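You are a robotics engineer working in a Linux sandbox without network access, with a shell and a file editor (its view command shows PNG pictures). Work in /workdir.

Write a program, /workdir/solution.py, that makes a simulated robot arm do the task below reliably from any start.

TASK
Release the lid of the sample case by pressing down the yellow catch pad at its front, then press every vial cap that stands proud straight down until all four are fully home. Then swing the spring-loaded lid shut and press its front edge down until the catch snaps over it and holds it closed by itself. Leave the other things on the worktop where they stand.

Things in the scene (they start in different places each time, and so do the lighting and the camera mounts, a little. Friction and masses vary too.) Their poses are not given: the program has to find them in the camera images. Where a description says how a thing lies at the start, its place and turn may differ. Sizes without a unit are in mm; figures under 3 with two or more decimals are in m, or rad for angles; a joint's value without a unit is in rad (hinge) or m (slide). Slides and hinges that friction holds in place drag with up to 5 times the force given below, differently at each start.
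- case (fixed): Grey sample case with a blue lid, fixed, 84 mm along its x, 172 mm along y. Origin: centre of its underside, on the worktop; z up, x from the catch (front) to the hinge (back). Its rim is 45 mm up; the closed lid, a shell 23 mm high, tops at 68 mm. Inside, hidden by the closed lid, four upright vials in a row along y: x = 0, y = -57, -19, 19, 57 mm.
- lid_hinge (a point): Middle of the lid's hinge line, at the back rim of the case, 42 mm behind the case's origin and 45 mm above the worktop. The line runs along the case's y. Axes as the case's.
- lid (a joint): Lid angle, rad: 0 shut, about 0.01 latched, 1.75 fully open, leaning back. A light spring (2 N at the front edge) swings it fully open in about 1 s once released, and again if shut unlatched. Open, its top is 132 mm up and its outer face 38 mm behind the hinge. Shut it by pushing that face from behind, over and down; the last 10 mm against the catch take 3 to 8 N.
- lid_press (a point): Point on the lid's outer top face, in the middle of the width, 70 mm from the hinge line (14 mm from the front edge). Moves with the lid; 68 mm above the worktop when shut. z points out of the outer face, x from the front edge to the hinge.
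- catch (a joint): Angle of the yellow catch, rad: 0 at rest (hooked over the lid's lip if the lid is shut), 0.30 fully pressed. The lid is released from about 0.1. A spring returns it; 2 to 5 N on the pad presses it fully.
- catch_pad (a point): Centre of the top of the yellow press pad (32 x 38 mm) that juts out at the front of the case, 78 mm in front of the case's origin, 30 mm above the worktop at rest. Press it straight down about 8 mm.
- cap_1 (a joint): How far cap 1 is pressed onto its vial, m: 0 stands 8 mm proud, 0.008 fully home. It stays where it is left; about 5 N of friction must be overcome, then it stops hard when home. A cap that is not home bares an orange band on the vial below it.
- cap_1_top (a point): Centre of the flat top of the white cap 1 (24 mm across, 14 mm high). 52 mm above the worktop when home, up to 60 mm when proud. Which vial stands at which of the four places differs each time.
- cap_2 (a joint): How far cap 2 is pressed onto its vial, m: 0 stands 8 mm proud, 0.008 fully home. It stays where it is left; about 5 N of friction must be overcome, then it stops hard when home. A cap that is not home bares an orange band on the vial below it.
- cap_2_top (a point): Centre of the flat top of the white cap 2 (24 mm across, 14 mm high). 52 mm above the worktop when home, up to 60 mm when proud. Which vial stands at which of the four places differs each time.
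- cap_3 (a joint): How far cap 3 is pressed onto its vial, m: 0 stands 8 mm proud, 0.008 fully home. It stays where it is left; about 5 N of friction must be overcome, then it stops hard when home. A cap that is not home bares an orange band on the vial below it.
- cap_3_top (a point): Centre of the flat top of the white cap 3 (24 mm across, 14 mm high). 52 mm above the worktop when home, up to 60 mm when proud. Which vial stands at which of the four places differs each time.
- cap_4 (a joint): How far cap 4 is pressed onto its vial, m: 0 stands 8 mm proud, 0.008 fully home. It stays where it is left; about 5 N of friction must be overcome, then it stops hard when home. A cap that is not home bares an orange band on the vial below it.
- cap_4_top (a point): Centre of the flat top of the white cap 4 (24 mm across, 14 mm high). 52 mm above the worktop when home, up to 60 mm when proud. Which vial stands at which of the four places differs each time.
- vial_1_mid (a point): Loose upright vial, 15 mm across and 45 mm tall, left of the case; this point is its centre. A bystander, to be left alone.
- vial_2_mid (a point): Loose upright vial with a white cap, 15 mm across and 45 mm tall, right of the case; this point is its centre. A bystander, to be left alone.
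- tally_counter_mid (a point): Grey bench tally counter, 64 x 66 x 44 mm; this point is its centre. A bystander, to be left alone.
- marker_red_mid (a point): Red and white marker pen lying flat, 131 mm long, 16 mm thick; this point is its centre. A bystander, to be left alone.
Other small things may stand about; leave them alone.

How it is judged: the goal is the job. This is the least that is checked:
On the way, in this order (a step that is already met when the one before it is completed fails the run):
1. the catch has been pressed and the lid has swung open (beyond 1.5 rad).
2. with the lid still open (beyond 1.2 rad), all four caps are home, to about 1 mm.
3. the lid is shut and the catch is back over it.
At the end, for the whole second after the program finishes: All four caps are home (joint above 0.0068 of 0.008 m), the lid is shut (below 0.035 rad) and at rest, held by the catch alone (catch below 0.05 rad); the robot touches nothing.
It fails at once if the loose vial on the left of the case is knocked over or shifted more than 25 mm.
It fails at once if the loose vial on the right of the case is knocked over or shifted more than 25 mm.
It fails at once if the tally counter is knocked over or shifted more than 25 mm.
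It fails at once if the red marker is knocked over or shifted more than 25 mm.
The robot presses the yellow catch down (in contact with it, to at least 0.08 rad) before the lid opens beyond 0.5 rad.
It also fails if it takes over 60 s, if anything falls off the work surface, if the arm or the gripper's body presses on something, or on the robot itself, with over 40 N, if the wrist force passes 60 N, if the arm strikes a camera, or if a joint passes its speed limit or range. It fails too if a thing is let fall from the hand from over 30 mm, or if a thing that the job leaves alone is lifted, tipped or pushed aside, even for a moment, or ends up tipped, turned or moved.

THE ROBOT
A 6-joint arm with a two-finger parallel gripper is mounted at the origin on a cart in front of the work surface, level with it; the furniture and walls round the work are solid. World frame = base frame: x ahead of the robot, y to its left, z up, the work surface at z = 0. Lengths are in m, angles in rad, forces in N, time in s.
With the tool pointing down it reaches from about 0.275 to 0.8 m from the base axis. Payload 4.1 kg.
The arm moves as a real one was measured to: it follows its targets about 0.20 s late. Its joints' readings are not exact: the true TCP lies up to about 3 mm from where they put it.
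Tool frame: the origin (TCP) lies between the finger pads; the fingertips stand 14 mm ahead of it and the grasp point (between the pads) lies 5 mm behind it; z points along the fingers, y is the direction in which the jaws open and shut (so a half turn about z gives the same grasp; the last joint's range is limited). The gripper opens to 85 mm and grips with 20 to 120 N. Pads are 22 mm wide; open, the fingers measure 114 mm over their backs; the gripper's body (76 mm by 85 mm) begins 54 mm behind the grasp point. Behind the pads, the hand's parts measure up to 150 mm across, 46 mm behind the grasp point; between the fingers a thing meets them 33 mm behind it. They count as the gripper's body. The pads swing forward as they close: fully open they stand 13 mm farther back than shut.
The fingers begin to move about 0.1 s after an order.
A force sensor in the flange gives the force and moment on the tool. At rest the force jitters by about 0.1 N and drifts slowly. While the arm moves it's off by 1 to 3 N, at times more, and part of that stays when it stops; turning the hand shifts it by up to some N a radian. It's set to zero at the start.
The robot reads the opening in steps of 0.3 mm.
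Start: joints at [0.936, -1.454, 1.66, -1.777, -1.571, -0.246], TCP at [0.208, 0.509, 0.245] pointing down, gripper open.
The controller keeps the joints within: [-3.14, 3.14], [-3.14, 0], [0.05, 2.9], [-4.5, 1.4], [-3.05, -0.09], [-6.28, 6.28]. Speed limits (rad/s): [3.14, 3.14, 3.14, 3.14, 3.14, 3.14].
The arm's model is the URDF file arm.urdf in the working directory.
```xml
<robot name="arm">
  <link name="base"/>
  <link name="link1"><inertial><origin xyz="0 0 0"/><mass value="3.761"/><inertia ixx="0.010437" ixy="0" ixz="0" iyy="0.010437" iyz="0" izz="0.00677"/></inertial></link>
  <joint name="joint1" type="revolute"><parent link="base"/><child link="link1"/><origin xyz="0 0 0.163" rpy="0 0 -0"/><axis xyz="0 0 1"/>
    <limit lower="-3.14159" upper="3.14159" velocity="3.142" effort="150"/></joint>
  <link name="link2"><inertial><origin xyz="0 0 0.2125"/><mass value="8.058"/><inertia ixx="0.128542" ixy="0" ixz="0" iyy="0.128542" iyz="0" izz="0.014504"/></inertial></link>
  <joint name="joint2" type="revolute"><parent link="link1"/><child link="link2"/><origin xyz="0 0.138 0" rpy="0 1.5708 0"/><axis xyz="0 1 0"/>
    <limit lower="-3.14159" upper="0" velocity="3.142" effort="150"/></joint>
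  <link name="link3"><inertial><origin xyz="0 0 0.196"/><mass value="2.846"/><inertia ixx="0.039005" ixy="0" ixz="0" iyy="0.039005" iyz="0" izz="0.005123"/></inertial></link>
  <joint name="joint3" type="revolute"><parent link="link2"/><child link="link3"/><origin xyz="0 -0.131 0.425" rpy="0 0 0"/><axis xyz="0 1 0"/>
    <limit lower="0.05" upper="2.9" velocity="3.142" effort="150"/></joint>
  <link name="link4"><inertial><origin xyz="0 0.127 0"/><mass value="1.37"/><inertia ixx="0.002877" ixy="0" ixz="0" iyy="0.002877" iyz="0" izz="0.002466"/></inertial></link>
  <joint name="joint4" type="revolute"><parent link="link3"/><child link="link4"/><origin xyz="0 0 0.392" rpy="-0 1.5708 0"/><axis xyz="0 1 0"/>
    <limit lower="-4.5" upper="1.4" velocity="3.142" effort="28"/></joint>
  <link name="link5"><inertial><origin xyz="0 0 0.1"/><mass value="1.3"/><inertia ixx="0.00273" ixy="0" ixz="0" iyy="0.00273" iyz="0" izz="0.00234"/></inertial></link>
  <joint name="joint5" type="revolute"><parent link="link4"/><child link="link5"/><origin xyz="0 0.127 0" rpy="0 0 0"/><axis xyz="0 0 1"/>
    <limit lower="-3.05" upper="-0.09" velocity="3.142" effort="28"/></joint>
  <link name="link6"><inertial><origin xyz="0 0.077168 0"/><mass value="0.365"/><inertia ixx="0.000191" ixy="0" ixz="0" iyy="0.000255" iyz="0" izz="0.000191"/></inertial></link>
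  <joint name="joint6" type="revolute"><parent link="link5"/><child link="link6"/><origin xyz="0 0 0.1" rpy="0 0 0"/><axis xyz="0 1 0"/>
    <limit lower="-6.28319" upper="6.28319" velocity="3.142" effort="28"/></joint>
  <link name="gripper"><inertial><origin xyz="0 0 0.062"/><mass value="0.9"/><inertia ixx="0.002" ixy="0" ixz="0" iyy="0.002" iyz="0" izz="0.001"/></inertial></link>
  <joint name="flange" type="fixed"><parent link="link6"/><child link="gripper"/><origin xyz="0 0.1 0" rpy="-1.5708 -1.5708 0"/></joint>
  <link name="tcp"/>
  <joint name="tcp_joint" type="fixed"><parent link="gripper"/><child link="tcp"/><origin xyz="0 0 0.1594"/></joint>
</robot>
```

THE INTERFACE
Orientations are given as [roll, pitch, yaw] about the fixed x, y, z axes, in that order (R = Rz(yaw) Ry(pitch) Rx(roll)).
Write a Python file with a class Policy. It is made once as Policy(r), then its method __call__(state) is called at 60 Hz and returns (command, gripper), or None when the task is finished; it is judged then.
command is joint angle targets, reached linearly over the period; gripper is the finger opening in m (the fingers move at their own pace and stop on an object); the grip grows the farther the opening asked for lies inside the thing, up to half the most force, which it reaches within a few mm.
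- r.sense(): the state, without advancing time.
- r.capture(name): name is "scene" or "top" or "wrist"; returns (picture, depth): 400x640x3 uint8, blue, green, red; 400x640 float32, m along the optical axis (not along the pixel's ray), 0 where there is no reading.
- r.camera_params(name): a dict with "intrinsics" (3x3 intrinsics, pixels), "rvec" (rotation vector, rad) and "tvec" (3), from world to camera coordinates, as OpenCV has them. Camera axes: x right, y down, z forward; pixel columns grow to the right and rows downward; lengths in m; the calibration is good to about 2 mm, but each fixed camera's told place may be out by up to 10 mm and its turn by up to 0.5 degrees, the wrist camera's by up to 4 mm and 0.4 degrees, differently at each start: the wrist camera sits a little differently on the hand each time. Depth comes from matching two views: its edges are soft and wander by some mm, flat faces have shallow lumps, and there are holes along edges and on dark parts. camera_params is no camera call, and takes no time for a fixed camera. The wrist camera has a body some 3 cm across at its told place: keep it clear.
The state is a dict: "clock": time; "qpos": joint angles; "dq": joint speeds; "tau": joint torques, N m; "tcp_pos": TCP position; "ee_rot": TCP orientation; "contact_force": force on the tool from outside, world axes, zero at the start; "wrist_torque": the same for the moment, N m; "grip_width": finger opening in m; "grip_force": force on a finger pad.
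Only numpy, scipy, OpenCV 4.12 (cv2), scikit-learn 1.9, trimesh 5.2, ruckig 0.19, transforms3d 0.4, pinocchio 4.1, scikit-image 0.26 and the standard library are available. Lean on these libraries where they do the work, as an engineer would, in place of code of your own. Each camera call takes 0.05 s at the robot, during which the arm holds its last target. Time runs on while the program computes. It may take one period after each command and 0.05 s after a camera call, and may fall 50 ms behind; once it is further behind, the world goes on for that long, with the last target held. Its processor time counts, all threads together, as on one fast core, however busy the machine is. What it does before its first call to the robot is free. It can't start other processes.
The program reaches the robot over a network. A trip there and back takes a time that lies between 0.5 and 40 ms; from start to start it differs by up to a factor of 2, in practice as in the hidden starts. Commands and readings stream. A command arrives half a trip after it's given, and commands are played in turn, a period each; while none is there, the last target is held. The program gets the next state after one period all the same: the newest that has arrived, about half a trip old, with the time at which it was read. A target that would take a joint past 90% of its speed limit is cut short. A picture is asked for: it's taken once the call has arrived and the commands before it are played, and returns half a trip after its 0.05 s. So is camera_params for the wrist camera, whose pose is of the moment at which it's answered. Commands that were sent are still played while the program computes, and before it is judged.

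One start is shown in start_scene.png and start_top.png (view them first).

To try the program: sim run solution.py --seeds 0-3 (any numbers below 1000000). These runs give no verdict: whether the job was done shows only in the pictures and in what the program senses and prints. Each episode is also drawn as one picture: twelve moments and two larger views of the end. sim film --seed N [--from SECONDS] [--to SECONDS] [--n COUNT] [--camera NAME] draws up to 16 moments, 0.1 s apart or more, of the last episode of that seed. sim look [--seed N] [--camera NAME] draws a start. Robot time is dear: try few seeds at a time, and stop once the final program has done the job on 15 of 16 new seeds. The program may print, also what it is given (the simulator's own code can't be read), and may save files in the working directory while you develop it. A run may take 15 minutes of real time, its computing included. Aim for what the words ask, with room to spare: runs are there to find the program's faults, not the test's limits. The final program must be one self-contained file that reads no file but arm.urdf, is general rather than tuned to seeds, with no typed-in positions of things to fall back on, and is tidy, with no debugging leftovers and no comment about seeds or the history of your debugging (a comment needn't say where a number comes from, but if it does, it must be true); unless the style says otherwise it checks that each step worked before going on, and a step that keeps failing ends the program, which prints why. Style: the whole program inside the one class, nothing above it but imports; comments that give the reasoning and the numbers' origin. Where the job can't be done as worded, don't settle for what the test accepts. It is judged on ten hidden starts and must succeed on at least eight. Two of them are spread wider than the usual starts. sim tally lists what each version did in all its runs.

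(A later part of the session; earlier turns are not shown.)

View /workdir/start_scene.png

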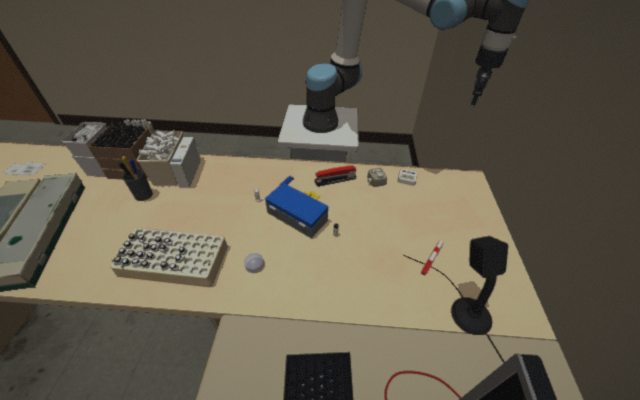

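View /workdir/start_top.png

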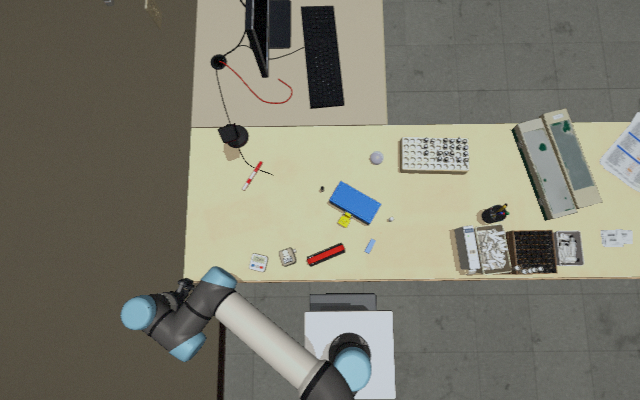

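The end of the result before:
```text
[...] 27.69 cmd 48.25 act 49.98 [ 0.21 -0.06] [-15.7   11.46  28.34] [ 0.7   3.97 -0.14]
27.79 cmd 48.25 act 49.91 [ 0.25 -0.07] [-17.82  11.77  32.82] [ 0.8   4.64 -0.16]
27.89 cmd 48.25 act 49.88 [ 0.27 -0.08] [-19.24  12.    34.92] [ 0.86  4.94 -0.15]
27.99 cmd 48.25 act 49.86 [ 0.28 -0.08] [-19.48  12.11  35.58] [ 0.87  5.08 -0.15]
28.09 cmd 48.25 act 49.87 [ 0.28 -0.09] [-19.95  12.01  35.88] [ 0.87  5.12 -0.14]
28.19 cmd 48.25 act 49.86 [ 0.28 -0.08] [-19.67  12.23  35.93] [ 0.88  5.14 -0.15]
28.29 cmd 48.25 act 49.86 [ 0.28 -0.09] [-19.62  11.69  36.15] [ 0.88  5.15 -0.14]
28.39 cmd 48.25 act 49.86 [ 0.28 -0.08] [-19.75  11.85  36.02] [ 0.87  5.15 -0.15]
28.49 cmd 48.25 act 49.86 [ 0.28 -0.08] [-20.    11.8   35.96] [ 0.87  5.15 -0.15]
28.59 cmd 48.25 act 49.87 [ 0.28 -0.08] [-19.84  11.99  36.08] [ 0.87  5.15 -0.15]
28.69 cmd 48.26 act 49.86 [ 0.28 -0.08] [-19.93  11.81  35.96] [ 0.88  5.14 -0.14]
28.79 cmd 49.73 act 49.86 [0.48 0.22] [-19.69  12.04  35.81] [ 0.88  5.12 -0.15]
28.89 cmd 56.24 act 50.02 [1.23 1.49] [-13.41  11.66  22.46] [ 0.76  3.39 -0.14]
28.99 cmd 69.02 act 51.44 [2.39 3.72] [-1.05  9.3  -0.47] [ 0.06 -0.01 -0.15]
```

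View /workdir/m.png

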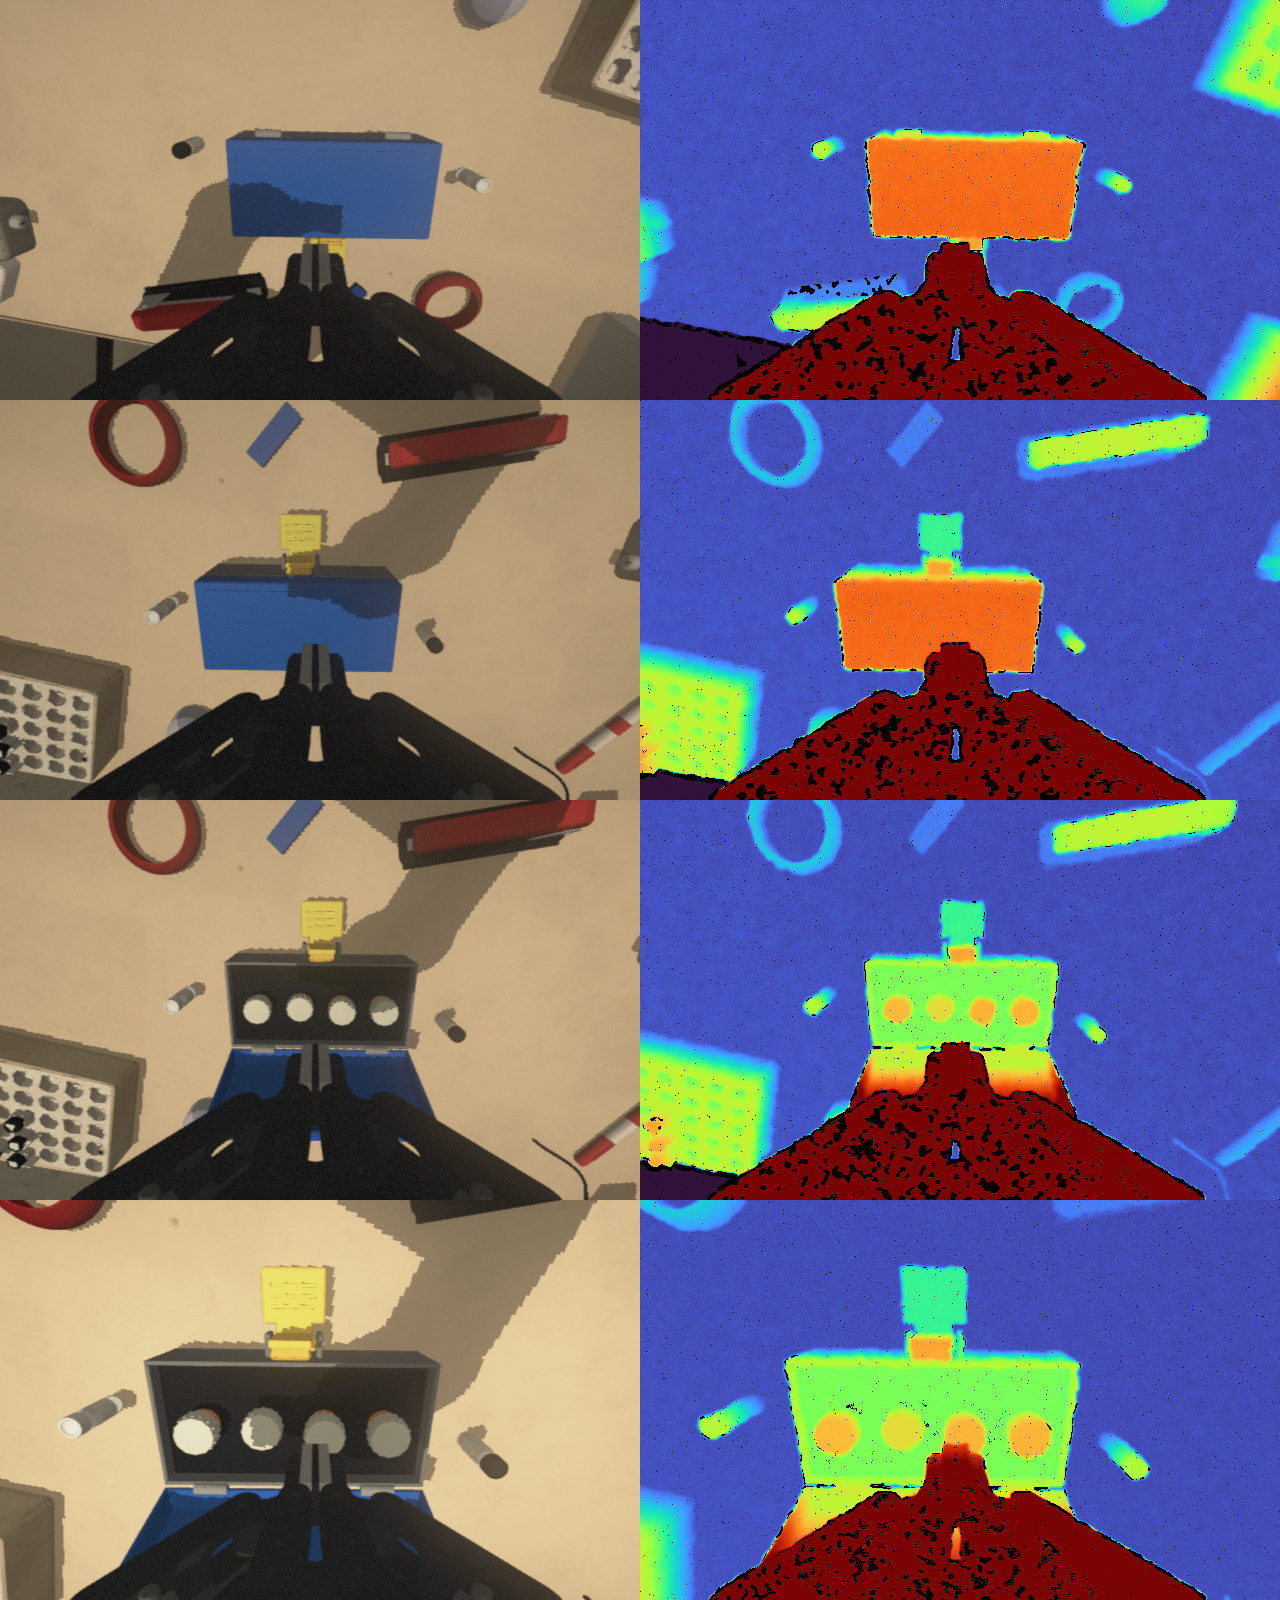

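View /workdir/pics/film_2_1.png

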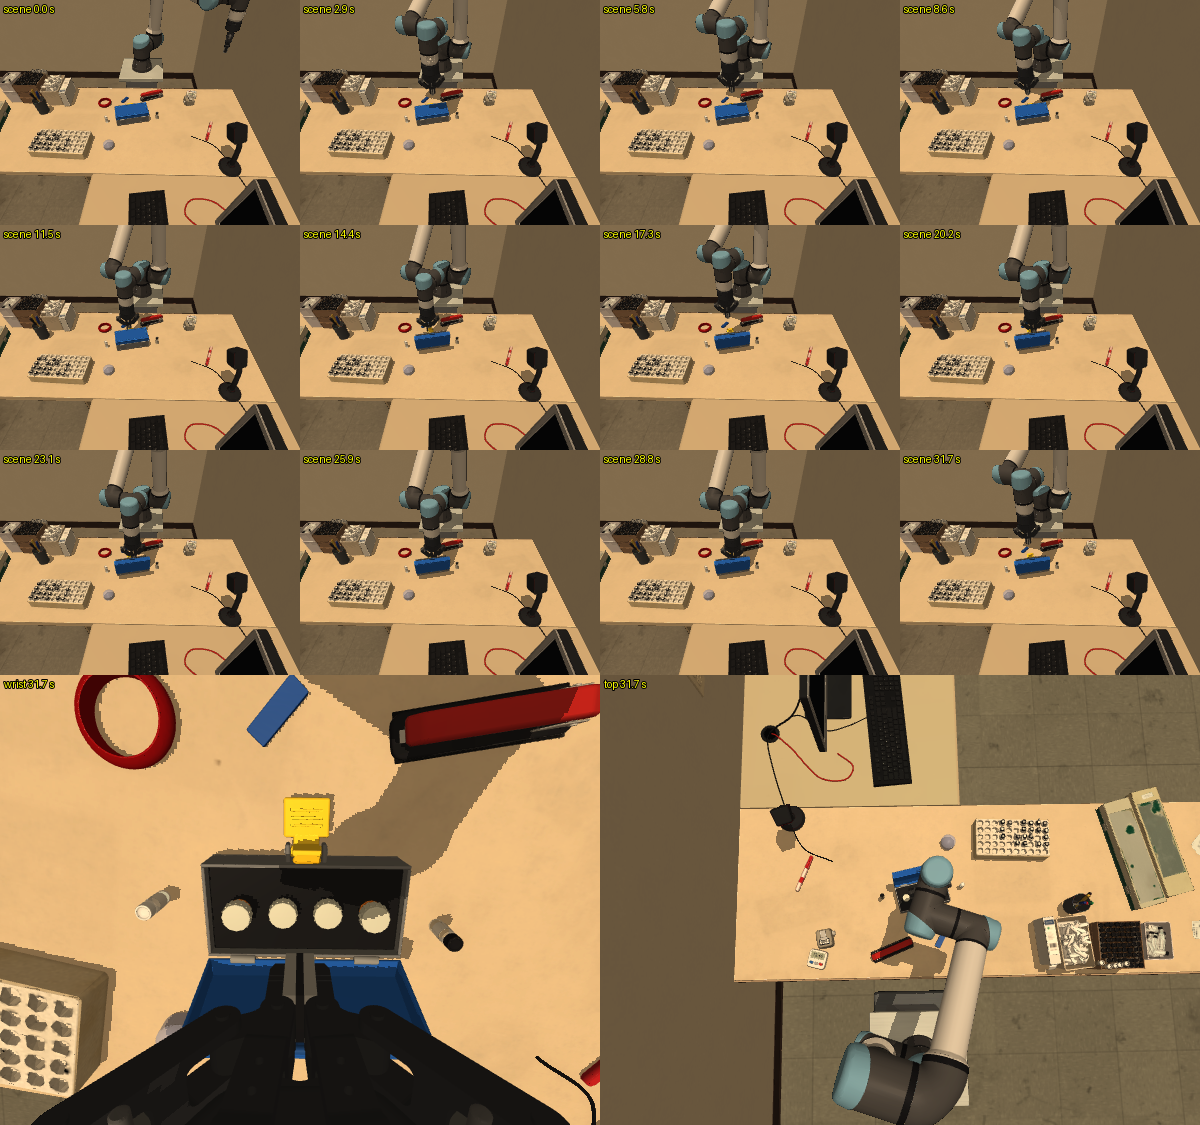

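```bash
cd /workdir; cat > dev/an.py <<'E'
import pickle,numpy as np,cv2
from scipy.spatial.transform import Rotation as Ro
np.set_printoptions(precision=2,suppress=True,linewidth=170)
log,sh=pickle.load(open('dev/o1.pkl','rb'))
def cloud(k):
  im,d,c,st=sh[k];K=c['intrinsics'];R=cv2.Rodrigues(c['rvec'])[0]
  v,u=np.mgrid[:400,:640]
  P=(np.dstack([(u-K[0,2])/K[0,0]*d,(v-K[1,2])/K[1,1]*d,d])-c['tvec'])@R
  return im,P,d>0,st,-R.T@c['tvec']
for k in ['w0','w1','w6','w7','w8']:
  im,P,ok,st,C=cloud(k);Rt=Ro.from_euler('xyz',st['ee_rot']).as_matrix()
  T=(P-st['tcp_pos'])@Rt*1000
  print(k,'cam',(C-st['tcp_pos'])@Rt*1000)
  m=ok&(abs(T[...,0])<25)&(abs(T[...,1])<30)
  if k in('w1',):
   for z in range(-30,24,3):
    t=T[m&(T[...,2]>=z)&(T[...,2]<z+3)]
    if len(t): print(z,len(t),np.percentile(t[:,0],[5,50,95]),np.percentile(t[:,1],[2,50,98]))
  t=T[m&(T[...,2]>-10)&(T[...,2]<8)];print(np.median(t,0),np.percentile(t[:,1],[5,95]).mean())
  tb=P[ok&(abs(P[...,2])<.006)];A=np.c_[tb[:,:2]-[.53,-.03],np.ones(len(tb))];print('table',np.linalg.lstsq(A,tb[:,2],rcond=None)[0]*1000)
  h=cv2.cvtColor(im,cv2.COLOR_BGR2HSV)
  if k in('w0','w1'):
    b=(h[...,0]>95)&(h[...,0]<125)&(h[...,1]>100)&ok&(abs(P[...,2]-.068)<.003)
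    print(cv2.minAreaRect((P[b][:,:2]*1000).astype('f4')),np.median(P[b][:,2]))
  else:
    b=ok&(P[...,2]>.049)&(P[...,2]<.066)
    n,l,s,_=cv2.connectedComponentsWithStats(b.astype('u1'))
    for i in range(1,n):
      if 200<s[i,4]<3000:
        p=P[l==i]*1000;c=p.mean(0);q=p[np.hypot(*(p-c)[:,:2].T)<6];print(s[i,4],c,np.median(q[:,2]),q[:,2].std())
im=np.hstack([cv2.resize(sh[k][0][y:y+200,200:440],None,fx=3,fy=3,interpolation=cv2.INTER_CUBIC) for k,y in [('w1',90),('w6',90)]])
im=np.vstack([im,cv2.resize(sh['w7'][0][110:300,130:450],(1440,855),interpolation=cv2.INTER_CUBIC)])
cv2.imwrite('m.png',im)
E
python3 dev/an.py
```

View /workdir/m.png

```text
w0 cam [  83.14   -3.18 -127.68]
[ 8.19 -2.69 -2.44] -2.7889531993375165
table [-2.21  0.97 -1.28]
((535.3275756835938, -22.375030517578125), (83.29132843017578, 169.77491760253906), 12.322476387023926) 0.06788474814847215
w1 cam [  83.14   -3.19 -127.68]
-30 283 [-9.16  9.89 11.96] [-23.44  -1.91  24.74]
-27 250 [-8.87  6.31 10.9 ] [-22.91  -3.16  21.57]
-24 343 [-8.52  8.26 10.29] [-18.52  -2.75  14.39]
-21 172 [-0.07  9.55 10.47] [-19.45  -3.37  17.76]
-18 174 [-0.31  9.03 10.17] [-15.21  -3.16  11.64]
-15 210 [4.68 8.39 9.95] [-15.21  -2.94   9.35]
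-12 180 [ 4.55  9.06 10.29] [-15.54  -2.71   9.4 ]
-9 204 [ 1.73  8.71 10.36] [-16.29  -0.86  11.31]
-6 175 [ 2.56  8.02 10.27] [-16.57  -2.69   9.71]
-3 161 [ 4.    8.78 10.29] [-16.7   -1.72   9.44]
0 140 [ 2.    6.94 10.03] [-16.33  -1.95  11.06]
3 115 [ 0.72  9.09 10.03] [-15.59  -3.16  11.14]
6 59 [-6.25  8.82  9.73] [-16.38  -2.65  12.25]
9 34 [-9.42  4.32  8.55] [-18.79  -4.45  11.56]
12 21 [-10.45   6.18   7.54] [-22.59  -5.81   7.97]
15 16 [-14.7    4.45   6.07] [-22.05  -3.43  12.22]
18 11 [-3.77 -2.23  4.08] [-17.44 -11.57   9.36]
21 8 [-14.97  -3.65   0.19] [-17.89  -3.17  13.77]
[ 8.69 -1.8  -2.74] -3.039268858546028
table [ 2.03 -1.02 -1.03]
((538.523681640625, -28.56212615966797), (83.72008514404297, 169.49075317382812), 12.277816772460938) 0.06816776334460775
w6 cam [  83.13   -3.19 -127.69]
[ 8.52 -2.66 -2.96] -2.7591888350901694
table [ 1.9  -0.97 -1.16]
377 [488.5  -39.21  57.77] 59.843215958916964 2.408002462484093
559 [549.38 -83.69  55.49] 56.7787345774292 0.5496366333561084
415 [542.27 -46.8   50.68] 50.876598186232485 0.7008684749740385
537 [533.62 -10.    56.55] 57.97053047350087 0.6899283403990297
608 [526.08  26.57  56.39] 57.901115480362186 0.6534869054569686
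781 [612.97 -74.9   57.51] 56.65518416729476 4.80906967096052
911 [587.35  43.44  57.77] 57.83432555305547 4.917053143786701
1004 [ 753.36 -303.62   54.86] 58.77174157497736 3.481468931573165
w7 cam [  83.14   -3.18 -127.67]
[ 7.27 -2.66 -2.3 ] -3.0898931873647415
table [ 2.39 -1.31 -1.49]
937 [487.56 -38.74  58.03] 59.61057735154151 2.2856264571606677
958 [541.24 -46.05  50.35] 50.520912082469096 0.5808042651260602
1387 [548.94 -82.43  55.44] 56.47310555846569 0.5718097621016933
1131 [530.66  -9.77  56.84] 57.721260531947806 1.294546405060554
1405 [524.72  26.44  56.53] 57.86664171126192 0.576189077033827
792 [611.94 -93.89  56.93] 56.74519578549343 5.10562343666016
w8 cam [  83.14   -3.19 -127.7 ]
[ 7.93 -3.64 -2.39] -3.0152012681040894
table [ 1.92 -1.02 -1.17]
393 [488.44 -38.99  57.66] 59.84023803427957 1.8480935049777598
548 [549.64 -83.66  55.48] 56.89169234925745 0.6591117051957491
420 [542.54 -46.52  50.69] 51.014331990105745 0.6329959005583834
384 [534.13 -10.19  50.58] 50.92512038107448 0.6165475027527844
584 [526.12  26.46  56.29] 58.078906693340855 0.6082459619779617
775 [613.19 -75.8   57.42] 56.8576004870923 4.93324202421593
919 [587.45  42.72  57.72] 57.78005862332855 4.857397490308108
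878 [ 750.41 -302.73   55.06] 56.65702426184764 3.54761218217188
```

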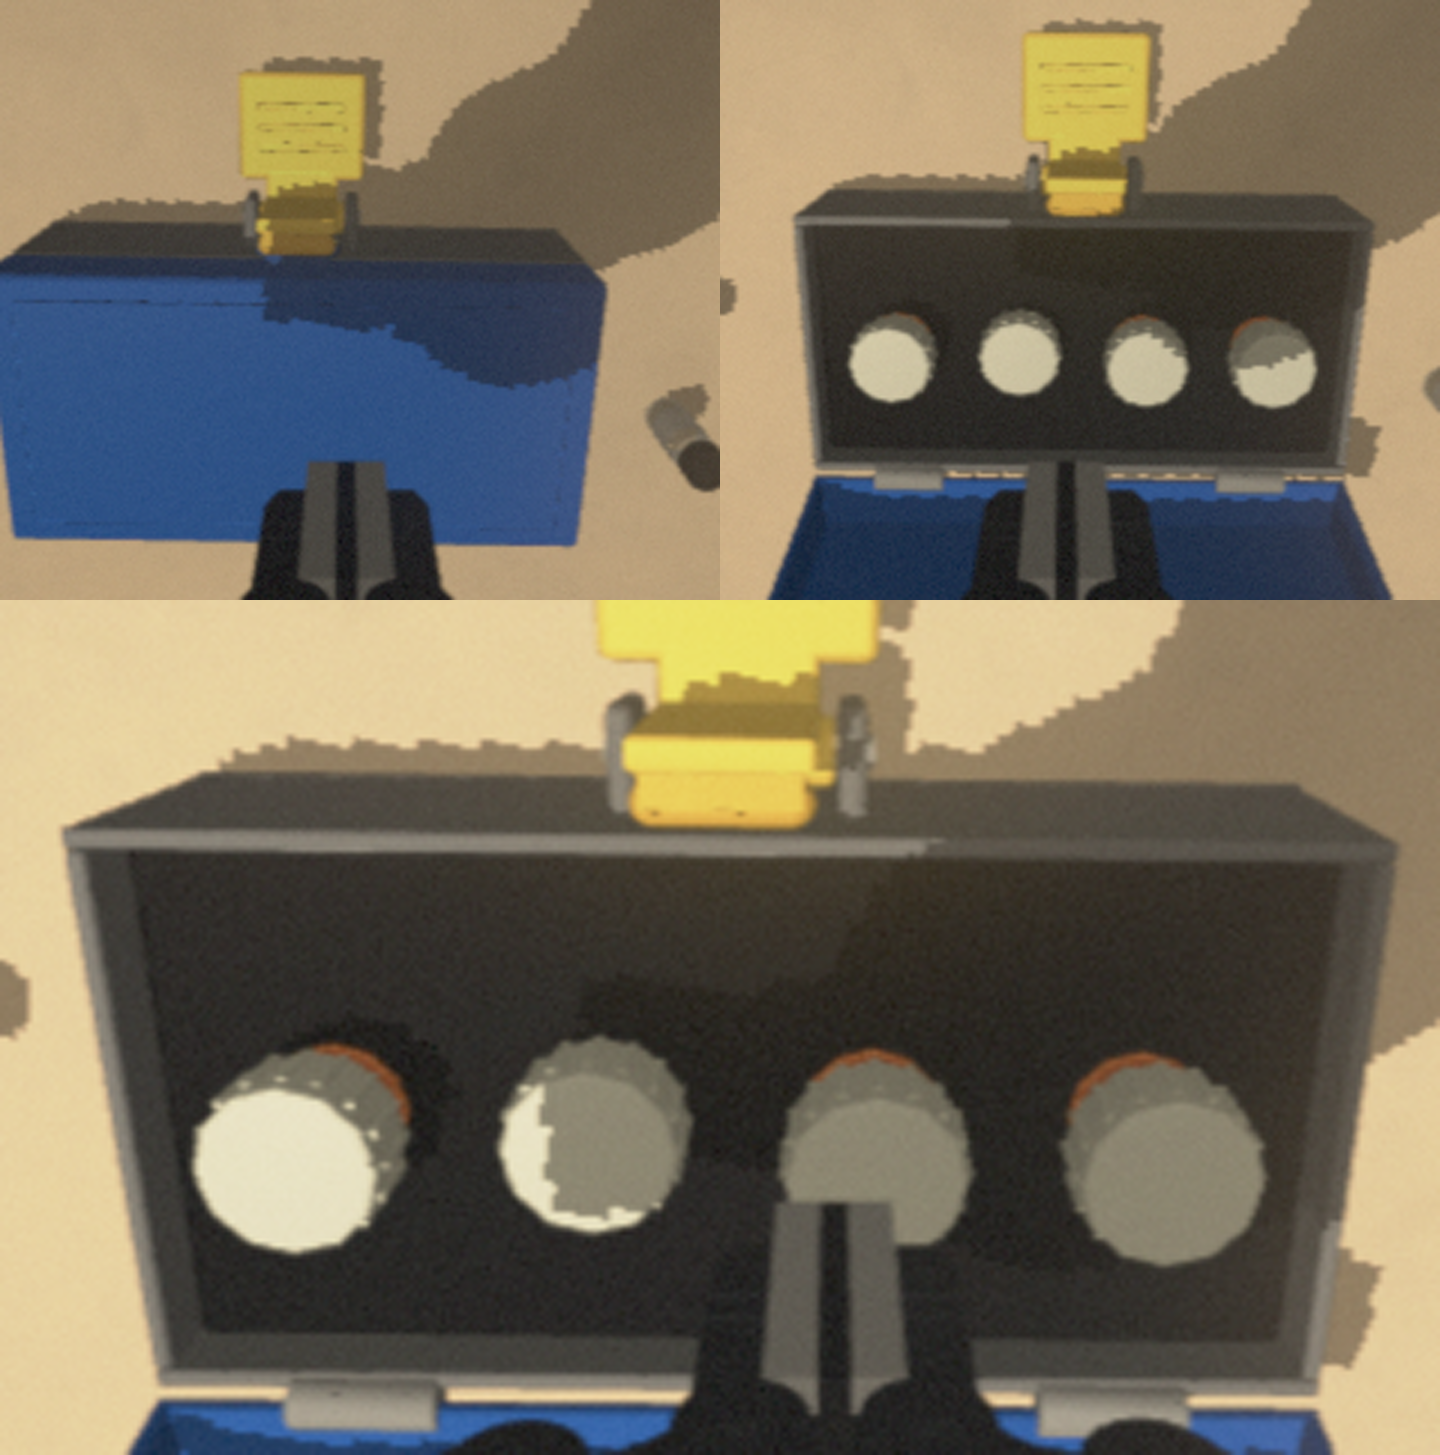

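```bash
cd /workdir; cat > solution.py <<'E'
import cv2
import numpy as np
import pinocchio as pin
import ruckig
from scipy.spatial.transform import Rotation
from skimage.measure import label, regionprops


class Policy:
    """Opens the sample case, seats its caps and latches the lid again.

    All the work is done with the tip of the shut gripper, pointing down. The hand is turned so
    that its narrow side faces the lid and its camera hangs on the catch's side, where the open
    lid hides nothing. A pose is (x, y, z, yaw) of the fingertip. The case frame is the task's:
    x from the catch to the hinge, z up from the worktop. Units: m, rad, N, s.
    """

    # The robot, from its description.
    DT = 1 / 60
    LAG = 0.2                   # the arm follows its targets this late
    TIP_AHEAD = 0.014           # fingertip ahead of the TCP
    TIP_HALF_WIDTH = 0.011      # half a pad, along tool x

    # The case, from its description.
    LID_SIZE = np.array([0.084, 0.172])
    LID_TOP = 0.068
    LID_THICKNESS = 0.023
    LID_OPEN = 1.75
    HINGE = np.array([0.042, 0.0, 0.045])
    LID_PRESS = np.array([-0.028, 0.0, LID_TOP])
    PAD = np.array([-0.078, 0.0, 0.030])
    PAD_TRAVEL = 0.008
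    CAP_YS = (-0.057, -0.019, 0.019, 0.057)
    CAP_HOME = 0.052

    # Chosen from those.
    LOOK = np.array([0.0, 0.0, 0.155])  # 23 mm over the lid's swing; the whole case is in view
    HOVER = 0.006               # twice the TCP's error: a press starts this far above its target
    CAP_CLEAR = 0.072           # height for crossing over proud caps (60 mm)
    CAP_TOLERANCE = 0.0008      # inside the 1.2 mm by which a home cap may stand up
    PAD_FORCE = 8.0             # the pad takes up to 5 N
    CAP_FORCE = 30.0            # a cap drags with up to 5 x 5 N
    LID_FORCE = 16.0            # the catch resists the lid with up to 8 N
    BUMP_FORCE = 20.0           # far above the lid's spring and the sensor's error in motion
    TRIES = 3

    def __init__(self, r):
        self.model = pin.buildModelFromUrdf("arm.urdf")
        self.data = self.model.createData()
        self.tcp = self.model.getFrameId("tcp")
        self.r = r
        self.state = r.sense()
        self.q = np.array(self.state["qpos"], float)
        self.pose = np.append(self._tip(), self.state["ee_rot"][2])  # last one commanded
        self.force_zero = np.zeros(3)
        self.origin, self.yaw = None, None  # the case, once found
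        self.camera_error = np.zeros(3)     # of the wrist camera's told place, in tool axes
        self.steps = self._run()

    def __call__(self, state):
        self.state = state
        q = next(self.steps, None)
        return None if q is None else (q, 0.0)

    # ------------------------------------------------------------------ the job

    def _run(self):
        try:
            latched = yield from self._find_case()
            view = yield from self._open_lid()
            yield from self._seat_caps(view)
            yield from self._shut_lid(latched)
            print("Done: the caps are home and the lid is latched.")
        except RuntimeError as why:
            print(f"Stopped: {why}.")
            yield from self._rise(self.LOOK[2])
            yield from self._settle()

    def _find_case(self):
        """Locates the case; returns the heights of its lid and pad as they stand latched."""
        # The fixed cameras are out by a centimetre or two: enough to aim the wrist camera.
        if not any(self._locate(self._view(name), 0.025) for name in ("top", "scene")):
            raise RuntimeError("neither fixed camera shows the case")
        for _ in range(self.TRIES):
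            yield from self._move(self.LOOK, guarded=False)  # turning shifts the force's zero
            yield from self._settle()
            self._calibrate_wrist_camera()
            view = self._view("wrist")
            if self._locate(view, 0.008):
                yield from self._tare()
                return self._latch_heights(view)
        raise RuntimeError("the wrist camera does not show the case")

    def _open_lid(self):
        """Presses the catch until the lid stands open; returns the view that shows it."""
        # The pad tilts away as it sinks, so the tip's inner edge does the pressing. Standing
        # 7 mm out puts that edge near the pad's centre and the hand clear of the lid's swing.
        spot = self.PAD - [0.007, 0, 0]
        above = [spot[0], 0, self.LID_TOP + 0.03]
        for _ in range(self.TRIES):
            yield from self._move(above)
            yield from self._move(spot + [0, 0, self.HOVER])
            yield from self._press(self.PAD_FORCE, spot[2] - self.PAD_TRAVEL - self.HOVER)
            yield from self._hold(0.5)  # the lid's lip has to clear the hook
            yield from self._rise(above[2])
            view = yield from self._look()
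            if self._lid_is_open(view):
                return view
        raise RuntimeError("the lid does not open when the catch is pressed")

    def _seat_caps(self, view):
        """Presses every proud cap to its hard stop, until a fresh view shows none."""
        proud = self._proud_caps(view)
        for _ in range(self.TRIES):
            if not proud:
                break
            for y, top in proud:
                yield from self._move([0, y, self.CAP_CLEAR])
                yield from self._move([0, y, top + self.HOVER])
                yield from self._press(self.CAP_FORCE, self.CAP_HOME - self.HOVER)
                yield from self._rise(self.CAP_CLEAR)
            proud = self._proud_caps((yield from self._look()))
        if proud:
            raise RuntimeError(f"caps still stand proud at y = {[y for y, _ in proud]} m")

    def _shut_lid(self, latched):
        """Swings the lid shut and presses it until the catch holds it as it did at the start."""
        start = self._lid_push_point(self.LID_OPEN)
        behind = start + [0.015, 0, 0]
        for attempt in range(self.TRIES):
            if attempt == 0 or self._lid_is_open(view):
                yield from self._move([behind[0], 0, self.LOOK[2]])
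                yield from self._move(behind)
                yield from self._move(start)
                # Stop at 0.2 rad, 17 mm up at the front edge: the catch is met in the last 10.
                for (angle,) in self._profile([self.LID_OPEN], [0.2], [0.8], [1.5]):
                    yield self._command(self._pose_at(self._lid_push_point(angle)))
                    self._check_bump()
            else:
                yield from self._move(self._lid_push_point(0.2))
            # The force's zero is kept from before, as the lid's spring now bears on the tip.
            yield from self._press(self.LID_FORCE + 5 * attempt, self.LID_TOP - self.HOVER,
                                   tare=False)
            yield from self._hold(0.5)  # time for the catch to snap over
            yield from self._rise(self.LOOK[2])
            yield from self._hold(0.5)  # with the look, the second an unlatched lid takes to open
            view = yield from self._look()
            # Lid and pad may differ by 1.7 and 1.3 mm (0.025 rad at 70 mm, 0.05 rad at 27 mm).
            if np.all(np.abs(self._latch_heights(view) - latched) < [0.0015, 0.0011]):
                return
        raise RuntimeError("the catch does not hold the lid")

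    def _lid_push_point(self, angle):
        """Where the tip stands when its leading edge lies on the lid's outer face."""
        # The edge starts 14 mm from the lid's end, so it cannot slip over the top, and ends
        # 4 mm from it, which brings the tip's middle over the press point.
        reach = np.interp(angle, [0, self.LID_OPEN], [0.080, 0.070])
        on_lid = Rotation.from_euler("y", angle).apply([-reach, 0, self.LID_THICKNESS])
        return self.HINGE + on_lid + [self.TIP_HALF_WIDTH, 0, 0]

    # ------------------------------------------------------------------ seeing

    def _look(self):
        yield from self._move(self.LOOK)
        yield from self._settle()
        yield from self._tare()
        return self._view("wrist")

    def _cloud(self, name):
        """A picture and the world point of each pixel (NaN without depth), as calibrated."""
        picture, depth = self.r.capture(name)
        camera = self.r.camera_params(name)
        rows, cols = np.indices(depth.shape)
        rays = np.dstack([cols, rows, np.ones_like(rows)]) @ np.linalg.inv(camera["intrinsics"]).T
        points = rays * np.where(depth > 0, depth, np.nan)[..., None]
        turn = Rotation.from_rotvec(np.ravel(camera["rvec"])).as_matrix()
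        return picture, (points - np.ravel(camera["tvec"])) @ turn

    def _view(self, name):
        """World points with z measured from the worktop, and masks of blue and of yellow."""
        picture, points = self._cloud(name)
        if name == "wrist":
            points -= self._tool_axes() @ self.camera_error
        # Most points near z = 0 are worktop. A plane through them, fitted in a narrowing band,
        # takes the camera's error in height and tilt out of every height.
        sample = points[::4, ::4].reshape(-1, 3)
        sample = sample[np.hypot(sample[:, 0], sample[:, 1]) < 0.9]
        basis = np.column_stack([sample[:, :2], np.ones(len(sample))])
        plane = np.zeros(3)
        for band in (0.03, 0.012, 0.005, 0.002 if name == "wrist" else 0.005):
            near = np.abs(sample[:, 2] - basis @ plane) < band
            plane = np.linalg.lstsq(basis[near], sample[near, 2], rcond=None)[0]
        points[..., 2] -= points[..., :2] @ plane[:2] + plane[2]
        hsv = cv2.cvtColor(picture, cv2.COLOR_BGR2HSV)
        blue = cv2.inRange(hsv, (92, 70, 25), (130, 255, 255)) > 0
        yellow = cv2.inRange(hsv, (17, 90, 50), (42, 255, 255)) > 0
        return points, blue, yellow

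    def _calibrate_wrist_camera(self):
        """Finds the camera's sideways error from where it sees the shut fingers."""
        _, points = self._cloud("wrist")
        x, y, z = ((points.reshape(-1, 3) - self.state["tcp_pos"]) @ self._tool_axes()).T
        fingers = (np.abs(x) < 0.025) & (np.abs(y) < 0.03) & (z > -0.015) & (z < 0.003)
        if fingers.sum() < 100:
            raise RuntimeError("the wrist camera does not show the fingers")
        middle = np.percentile(y[fingers], [5, 95]).mean()
        pad_side = np.median(x[fingers & (np.abs(y - middle) < 0.005)])
        self.camera_error = np.array([pad_side - self.TIP_HALF_WIDTH, middle, 0.0])

    def _locate(self, view, tolerance):
        """Sets the case's pose from a blue patch of the lid's size and height with the yellow
        pad at one long side. Returns whether there is one."""
        points, blue, yellow = view
        height = points[..., 2]
        top = blue & (np.abs(height - self.LID_TOP) < 0.6 * tolerance)
        top = cv2.morphologyEx(top.astype(np.uint8), cv2.MORPH_CLOSE, np.ones((3, 3)))
        top = cv2.morphologyEx(top, cv2.MORPH_OPEN, np.ones((3, 3)))
        pad = points[yellow & (np.abs(height - self.PAD[2]) < 0.02)][:, :2]
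        for patch in sorted(regionprops(label(top)), key=lambda p: -p.area):
            lid = points[tuple(patch.coords.T)]
            lid = lid[np.abs(lid[:, 2] - self.LID_TOP) < 0.6 * tolerance]
            if len(lid) < 100:
                break
            centre, size, degrees = cv2.minAreaRect(lid[:, :2].astype(np.float32))
            if np.abs(np.sort(size) - self.LID_SIZE).max() > tolerance:
                continue
            yaws = np.radians(degrees + (90 if size[0] > size[1] else 0) + np.array([0, -180]))
            spots = centre + self.PAD[0] * np.column_stack([np.cos(yaws), np.sin(yaws)])
            votes = [np.sum(np.linalg.norm(pad - spot, axis=1) < 0.025) for spot in spots]
            if max(votes) >= 10:
                self.origin = np.array([*centre, 0.0])
                self.yaw = (yaws[np.argmax(votes)] + np.pi) % (2 * np.pi) - np.pi
                return True
        return False

    def _in_case(self, points):
        return Rotation.from_euler("z", -self.yaw).apply(points.reshape(-1, 3) - self.origin)

    def _heights(self, view, spots, radius):
        """Height of the surface round each spot of the case frame; NaN where none is seen."""
        points = self._in_case(view[0])
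        heights = []
        for spot in spots:
            z = points[np.hypot(*(points[:, :2] - spot[:2]).T) < radius, 2]
            heights.append(np.median(z) if len(z) >= 20 else np.nan)
        return np.array(heights)

    def _latch_heights(self, view):
        return self._heights(view, [self.LID_PRESS, self.PAD], 0.010)

    def _proud_caps(self, view):
        """The y and the top's height of each cap that is not home."""
        # Only the inner half of each top counts, as depth is soft at edges.
        tops = self._heights(view, [(0, y) for y in self.CAP_YS], 0.007)
        if not np.all(np.abs(tops - self.CAP_HOME - 0.004) < 0.008):
            raise RuntimeError(f"the caps are not where they belong (heights {tops.round(4)} m)")
        return [(y, top) for y, top in zip(self.CAP_YS, tops)
                if top > self.CAP_HOME + self.CAP_TOLERANCE]

    def _lid_is_open(self, view):
        """Whether the lid is seen and all of it stands beyond 1.5 rad about the hinge."""
        points, blue, _ = view
        x, y, z = (self._in_case(points[blue]) - self.HINGE).T
        radius = np.hypot(x, z)
        lid = (np.abs(y) < self.LID_SIZE[1] / 2) & (z > 0) & (radius > 0.03) & (radius < 0.09)
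        return lid.sum() > 100 and np.percentile(np.arctan2(z, -x)[lid], 5) > 1.5

    # ------------------------------------------------------------------ moving

    def _tool_axes(self):
        return Rotation.from_euler("xyz", self.state["ee_rot"]).as_matrix()

    def _tip(self):
        return self.state["tcp_pos"] + self.TIP_AHEAD * self._tool_axes()[:, 2]

    def _force(self):
        return self.state["contact_force"] - self.force_zero

    def _pose_at(self, spot):
        """The pose that puts the tip on a spot of the case frame, tool x to the case's front."""
        place = self.origin + Rotation.from_euler("z", self.yaw).apply(spot)
        turn = (self.yaw - self.pose[3]) % (2 * np.pi) - np.pi  # the short way round
        return np.append(place, self.pose[3] + turn)

    def _command(self, pose):
        """Joint targets for a pose, by Newton steps from the last ones."""
        place = pose[:3] + [0, 0, self.TIP_AHEAD]
        turn = pin.rpy.rpyToMatrix(np.pi, 0, pose[3])
        q = self.q.copy()
        for _ in range(10):
            pin.framesForwardKinematics(self.model, self.data, q)
            now = self.data.oMf[self.tcp]
            error = np.append(place - now.translation, pin.log3(turn @ now.rotation.T))
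            if np.abs(error).max() < 1e-6:
                break
            q += np.linalg.solve(pin.computeFrameJacobian(
                self.model, self.data, q, self.tcp, pin.LOCAL_WORLD_ALIGNED), error)
        if (np.abs(error).max() > 1e-4 or np.any(q < self.model.lowerPositionLimit)
                or np.any(q > self.model.upperPositionLimit)):
            raise RuntimeError(f"the arm cannot reach {pose.round(3)}")
        self.q, self.pose = q, pose
        return q

    def _profile(self, start, goal, speed, acceleration):
        """Points of a straight, jerk-limited move from rest to rest, one for each period."""
        move = ruckig.InputParameter(len(start))
        move.current_position, move.target_position = list(start), list(goal)
        move.max_velocity, move.max_acceleration = speed, acceleration
        move.max_jerk = [10 * a for a in acceleration]
        move.synchronization = ruckig.Synchronization.Phase
        path = ruckig.Trajectory(len(start))
        ruckig.Ruckig(len(start)).calculate(move, path)
        for t in np.arange(self.DT, path.duration + self.DT, self.DT):
            yield np.array(path.at_time(min(t, path.duration))[0])

    def _travel(self, goal, guarded):
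        # The last joint takes the hand's turn plus the base's, in all under 2 rad/s.
        for pose in self._profile(self.pose, goal, [0.25] * 3 + [1.2], [0.7] * 3 + [2.5]):
            yield self._command(pose)
            if guarded:
                self._check_bump()

    def _move(self, spot, guarded=True):
        yield from self._travel(self._pose_at(spot), guarded)

    def _rise(self, height):
        """Straight up. Unguarded, since it begins with the tip still pressing."""
        goal = self.pose.copy()
        goal[2] = max(goal[2], height)
        yield from self._travel(goal, guarded=False)
        yield from self._hold(self.LAG / 2)

    def _check_bump(self):
        if np.linalg.norm(self._force()) > self.BUMP_FORCE:
            raise RuntimeError(f"the hand met something unexpected at {self._tip().round(3)}")

    def _hold(self, seconds):
        for _ in range(round(seconds / self.DT)):
            yield self.q

    def _settle(self):
        """Waits, a second at most, until the arm has caught up with its target."""
        for _ in range(round(1 / self.DT)):
            yield self.q
            if np.abs(self.state["qpos"] - self.q).max() < 5e-4:
                return

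    def _tare(self):
        forces = []
        for _ in range(6):
            yield self.q
            forces.append(self.state["contact_force"])
        self.force_zero = np.mean(forces, axis=0)

    def _press(self, force, floor, tare=True):
        """Goes down until the tip bears `force` or has reached the height `floor`.

        Against a hard stop the force rises by some 20 N for each mm commanded (measured), and
        the arm runs on for its lag. So the speed, 6 mm/s at most, falls as the force nears its
        goal, and the lead that the target has over the arm is taken back at the end.
        """
        yield from self._settle()
        if tare:
            yield from self._tare()
        speed = 0.0
        while self._force()[2] < force and self.pose[2] > floor:
            felt = self._force()
            speed = min(0.006, 0.002 + 0.0003 * (force - felt[2]))
            # Under load the arm also bends sideways; giving way keeps the push upright.
            velocity = np.array([*(5e-5 * felt[:2]), -speed, 0.0])
            yield self._command(self.pose + velocity * self.DT)
        yield self._command(self.pose + [0, 0, speed * self.LAG, 0])
E
cat > dev/wrap.sh <<'E'
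#!/bin/bash
# builds an instrumented copy of the solution
cat /workdir/solution.py > /workdir/dev/dbg.py
cat >> /workdir/dev/dbg.py <<'P'

import pickle
_P=Policy
class Policy(_P):
    def __init__(s,r):
        s.log=[]; s.shots=[]; super().__init__(r)
    def __call__(s,st):
        o=super().__call__(st)
        s.log.append(np.r_[st['clock'],s.pose,s._tip(),s._force(),st['grip_force'],st['grip_width']])
        if o is None: pickle.dump((s.log,s.shots,s.origin,s.yaw),open('/workdir/dev/run_%d.pkl'%round(s.origin[0]*1e5),'wb'))
        return o
    def _cloud(s,n):
        o=super()._cloud(n); s.shots.append(o[0]); return o
    def _locate(s,v,t):
        o=super()._locate(v,t); print('locate',o,s.origin.round(5) if o else 0,round(np.degrees(s.yaw),1) if o else 0,'camerr',(s.camera_error*1e3).round(1)); return o
    def _heights(s,*a):
        o=super()._heights(*a); print('t=%.1f heights'%s.state['clock'],(o*1e3).round(2)); return o
    def _press(s,f,fl,tare=True):
        i=len(s.log); z0=s.pose[2]
        yield from super()._press(f,fl,tare)
        L=np.array(s.log[i:]); c=np.argmax(L[:,10]>2.5)
        print('t=%.1f press %g: start %.1f touch %.1f end %.1f slideF %.1f F'%(s.state['clock'],f,z0*1e3,L[c,7]*1e3,s._tip()[2]*1e3,np.median(L[c:,10])),s._force().round(1))
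P
E
chmod +x dev/wrap.sh; dev/wrap.sh; sim run dev/dbg.py --seeds 1-2
```

```text
seed 1: ran (13.97 s)
  peaks (forces smoothed over 0.04 s; joint_speed as a share of its limit): {'wrist_N': 11.31, 'joint_speed': 0.55}
  printed:
    locate True [ 0.52783 -0.01351  0.     ] 12.2 camerr [0. 0. 0.]
    locate True [ 0.53766 -0.02595  0.     ] 12.5 camerr [-1.3 -3.   0. ]
    t=3.4 heights [235.06  30.36]
    t=9.7 press 8: start 36.0 touch 28.5 end 20.4 slideF 3.7 F [-1.3  1.5  9.1]
    t=12.5 heights [ 58.39 212.21 211.77  59.54]
    Stopped: the caps are not where they belong (heights [0.0584 0.2122 0.2118 0.0595] m).
seed 2: ran (14.26 s)
  peaks (forces smoothed over 0.04 s; joint_speed as a share of its limit): {'wrist_N': 11.78, 'joint_speed': 0.5}
  printed:
    locate True [ 0.49387 -0.07996  0.     ] 7.9 camerr [0. 0. 0.]
    locate True [ 0.49053 -0.08003  0.     ] 7.2 camerr [-3.   0.2  0. ]
    t=3.6 heights [69.96 30.38]
    t=10.0 press 8: start 36.0 touch 28.8 end 20.5 slideF 3.4 F [-0.9  1.6  8.7]
    t=12.8 heights [ 59.57 207.26 211.8   60.3 ]
    Stopped: the caps are not where they belong (heights [0.0596 0.2073 0.2118 0.0603] m).
seed 1 drawn, picture: /workdir/pics/film_4_1.png
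seed 2 drawn, picture: /workdir/pics/film_4_2.png
2 run
```

```bash
cd /workdir; python3 - <<'E'
s=open('solution.py').read()
s=s.replace("""        points = self._in_case(view[0])
        heights""","""        points = self._in_case(view[0])
        points = points[points[:, 2] < self.LID_TOP + 0.02]  # leaves out the hand overhead
        heights""")
open('solution.py','w').write(s)
E
dev/wrap.sh; sim run dev/dbg.py --seeds 1-2
```

```text
seed 1: ran (58.76 s)
  peaks (forces smoothed over 0.04 s; joint_speed as a share of its limit): {'wrist_N': 38.8, 'joint_speed': 0.55}
  printed:
    locate True [ 0.52783 -0.01351  0.     ] 12.2 camerr [0. 0. 0.]
    locate True [ 0.53766 -0.02595  0.     ] 12.5 camerr [-1.3 -3.   0. ]
    t=3.4 heights [69.68 30.36]
    t=9.7 press 8: start 36.0 touch 28.5 end 20.4 slideF 3.7 F [-1.3  1.5  9.1]
    t=12.5 heights [58.23 52.31 59.28 59.29]
    t=17.0 press 30: start 64.2 touch 56.4 end 49.9 slideF 10.0 F [-14.7   4.   32.7]
    t=22.1 press 30: start 65.3 touch 57.7 end 50.0 slideF 11.8 F [-13.9   2.8  31.8]
    t=27.0 press 30: start 65.3 touch 57.8 end 50.0 slideF 12.0 F [-14.9   1.2  32.4]
    t=28.9 heights [52.05 52.12 51.91 51.69]
    t=35.5 press 16: start 83.2 touch 82.9 end 74.9 slideF 3.2 F [-9.1  0.6 17.1]
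    t=38.3 heights [37.09 30.2 ]
    t=44.9 press 21: start 83.2 touch 82.7 end 74.7 slideF 2.5 F [-12.    1.1  22.6]
    t=47.8 heights [37.17 30.31]
    t=54.4 press 26: start 83.2 touch 82.7 end 74.5 slideF 2.5 F [-14.8   2.1  28.4]
    t=57.3 heights [37.02 30.24]
    Stopped: the catch does not hold the lid.
seed 2: ran (58.78 s)
  peaks (forces smoothed over 0.04 s; joint_speed as a share of its limit): {'wrist_N': 41.13, 'joint_speed': 0.5}
  printed:
    locate True [ 0.49387 -0.07996  0.     ] 7.9 camerr [0. 0. 0.]
    locate True [ 0.49053 -0.08003  0.     ] 7.2 camerr [-3.   0.2  0. ]
    t=3.6 heights [69.96 30.38]
    t=10.0 press 8: start 36.0 touch 28.8 end 20.5 slideF 3.4 F [-0.9  1.6  8.7]
    t=12.8 heights [59.37 52.18 57.99 60.14]
    t=17.4 press 30: start 65.4 touch 57.6 end 50.0 slideF 7.2 F [-13.8   6.5  32.1]
    t=22.2 press 30: start 64.0 touch 56.4 end 50.2 slideF 9.0 F [-14.6   4.3  32.7]
    t=27.1 press 30: start 66.1 touch 58.5 end 50.2 slideF 11.7 F [-14.5   3.1  33.2]
    t=29.1 heights [52.12 52.23 52.08 52.35]
    t=35.6 press 16: start 83.2 touch 82.4 end 75.1 slideF 2.1 F [-9.3  2.1 17.9]
    t=38.4 heights [37.12 30.42]
    t=45.0 press 21: start 83.2 touch 81.6 end 74.9 slideF 2.2 F [-11.4   3.   22.8]
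    t=47.8 heights [37.24 30.41]
    t=54.5 press 26: start 83.2 touch 81.6 end 74.6 slideF 2.1 F [-14.3   3.5  27.4]
    t=57.3 heights [37.13 30.5 ]
    Stopped: the catch does not hold the lid.
seed 1 drawn, picture: /workdir/pics/film_6_1.png
seed 2 drawn, picture: /workdir/pics/film_6_2.png
2 run
```

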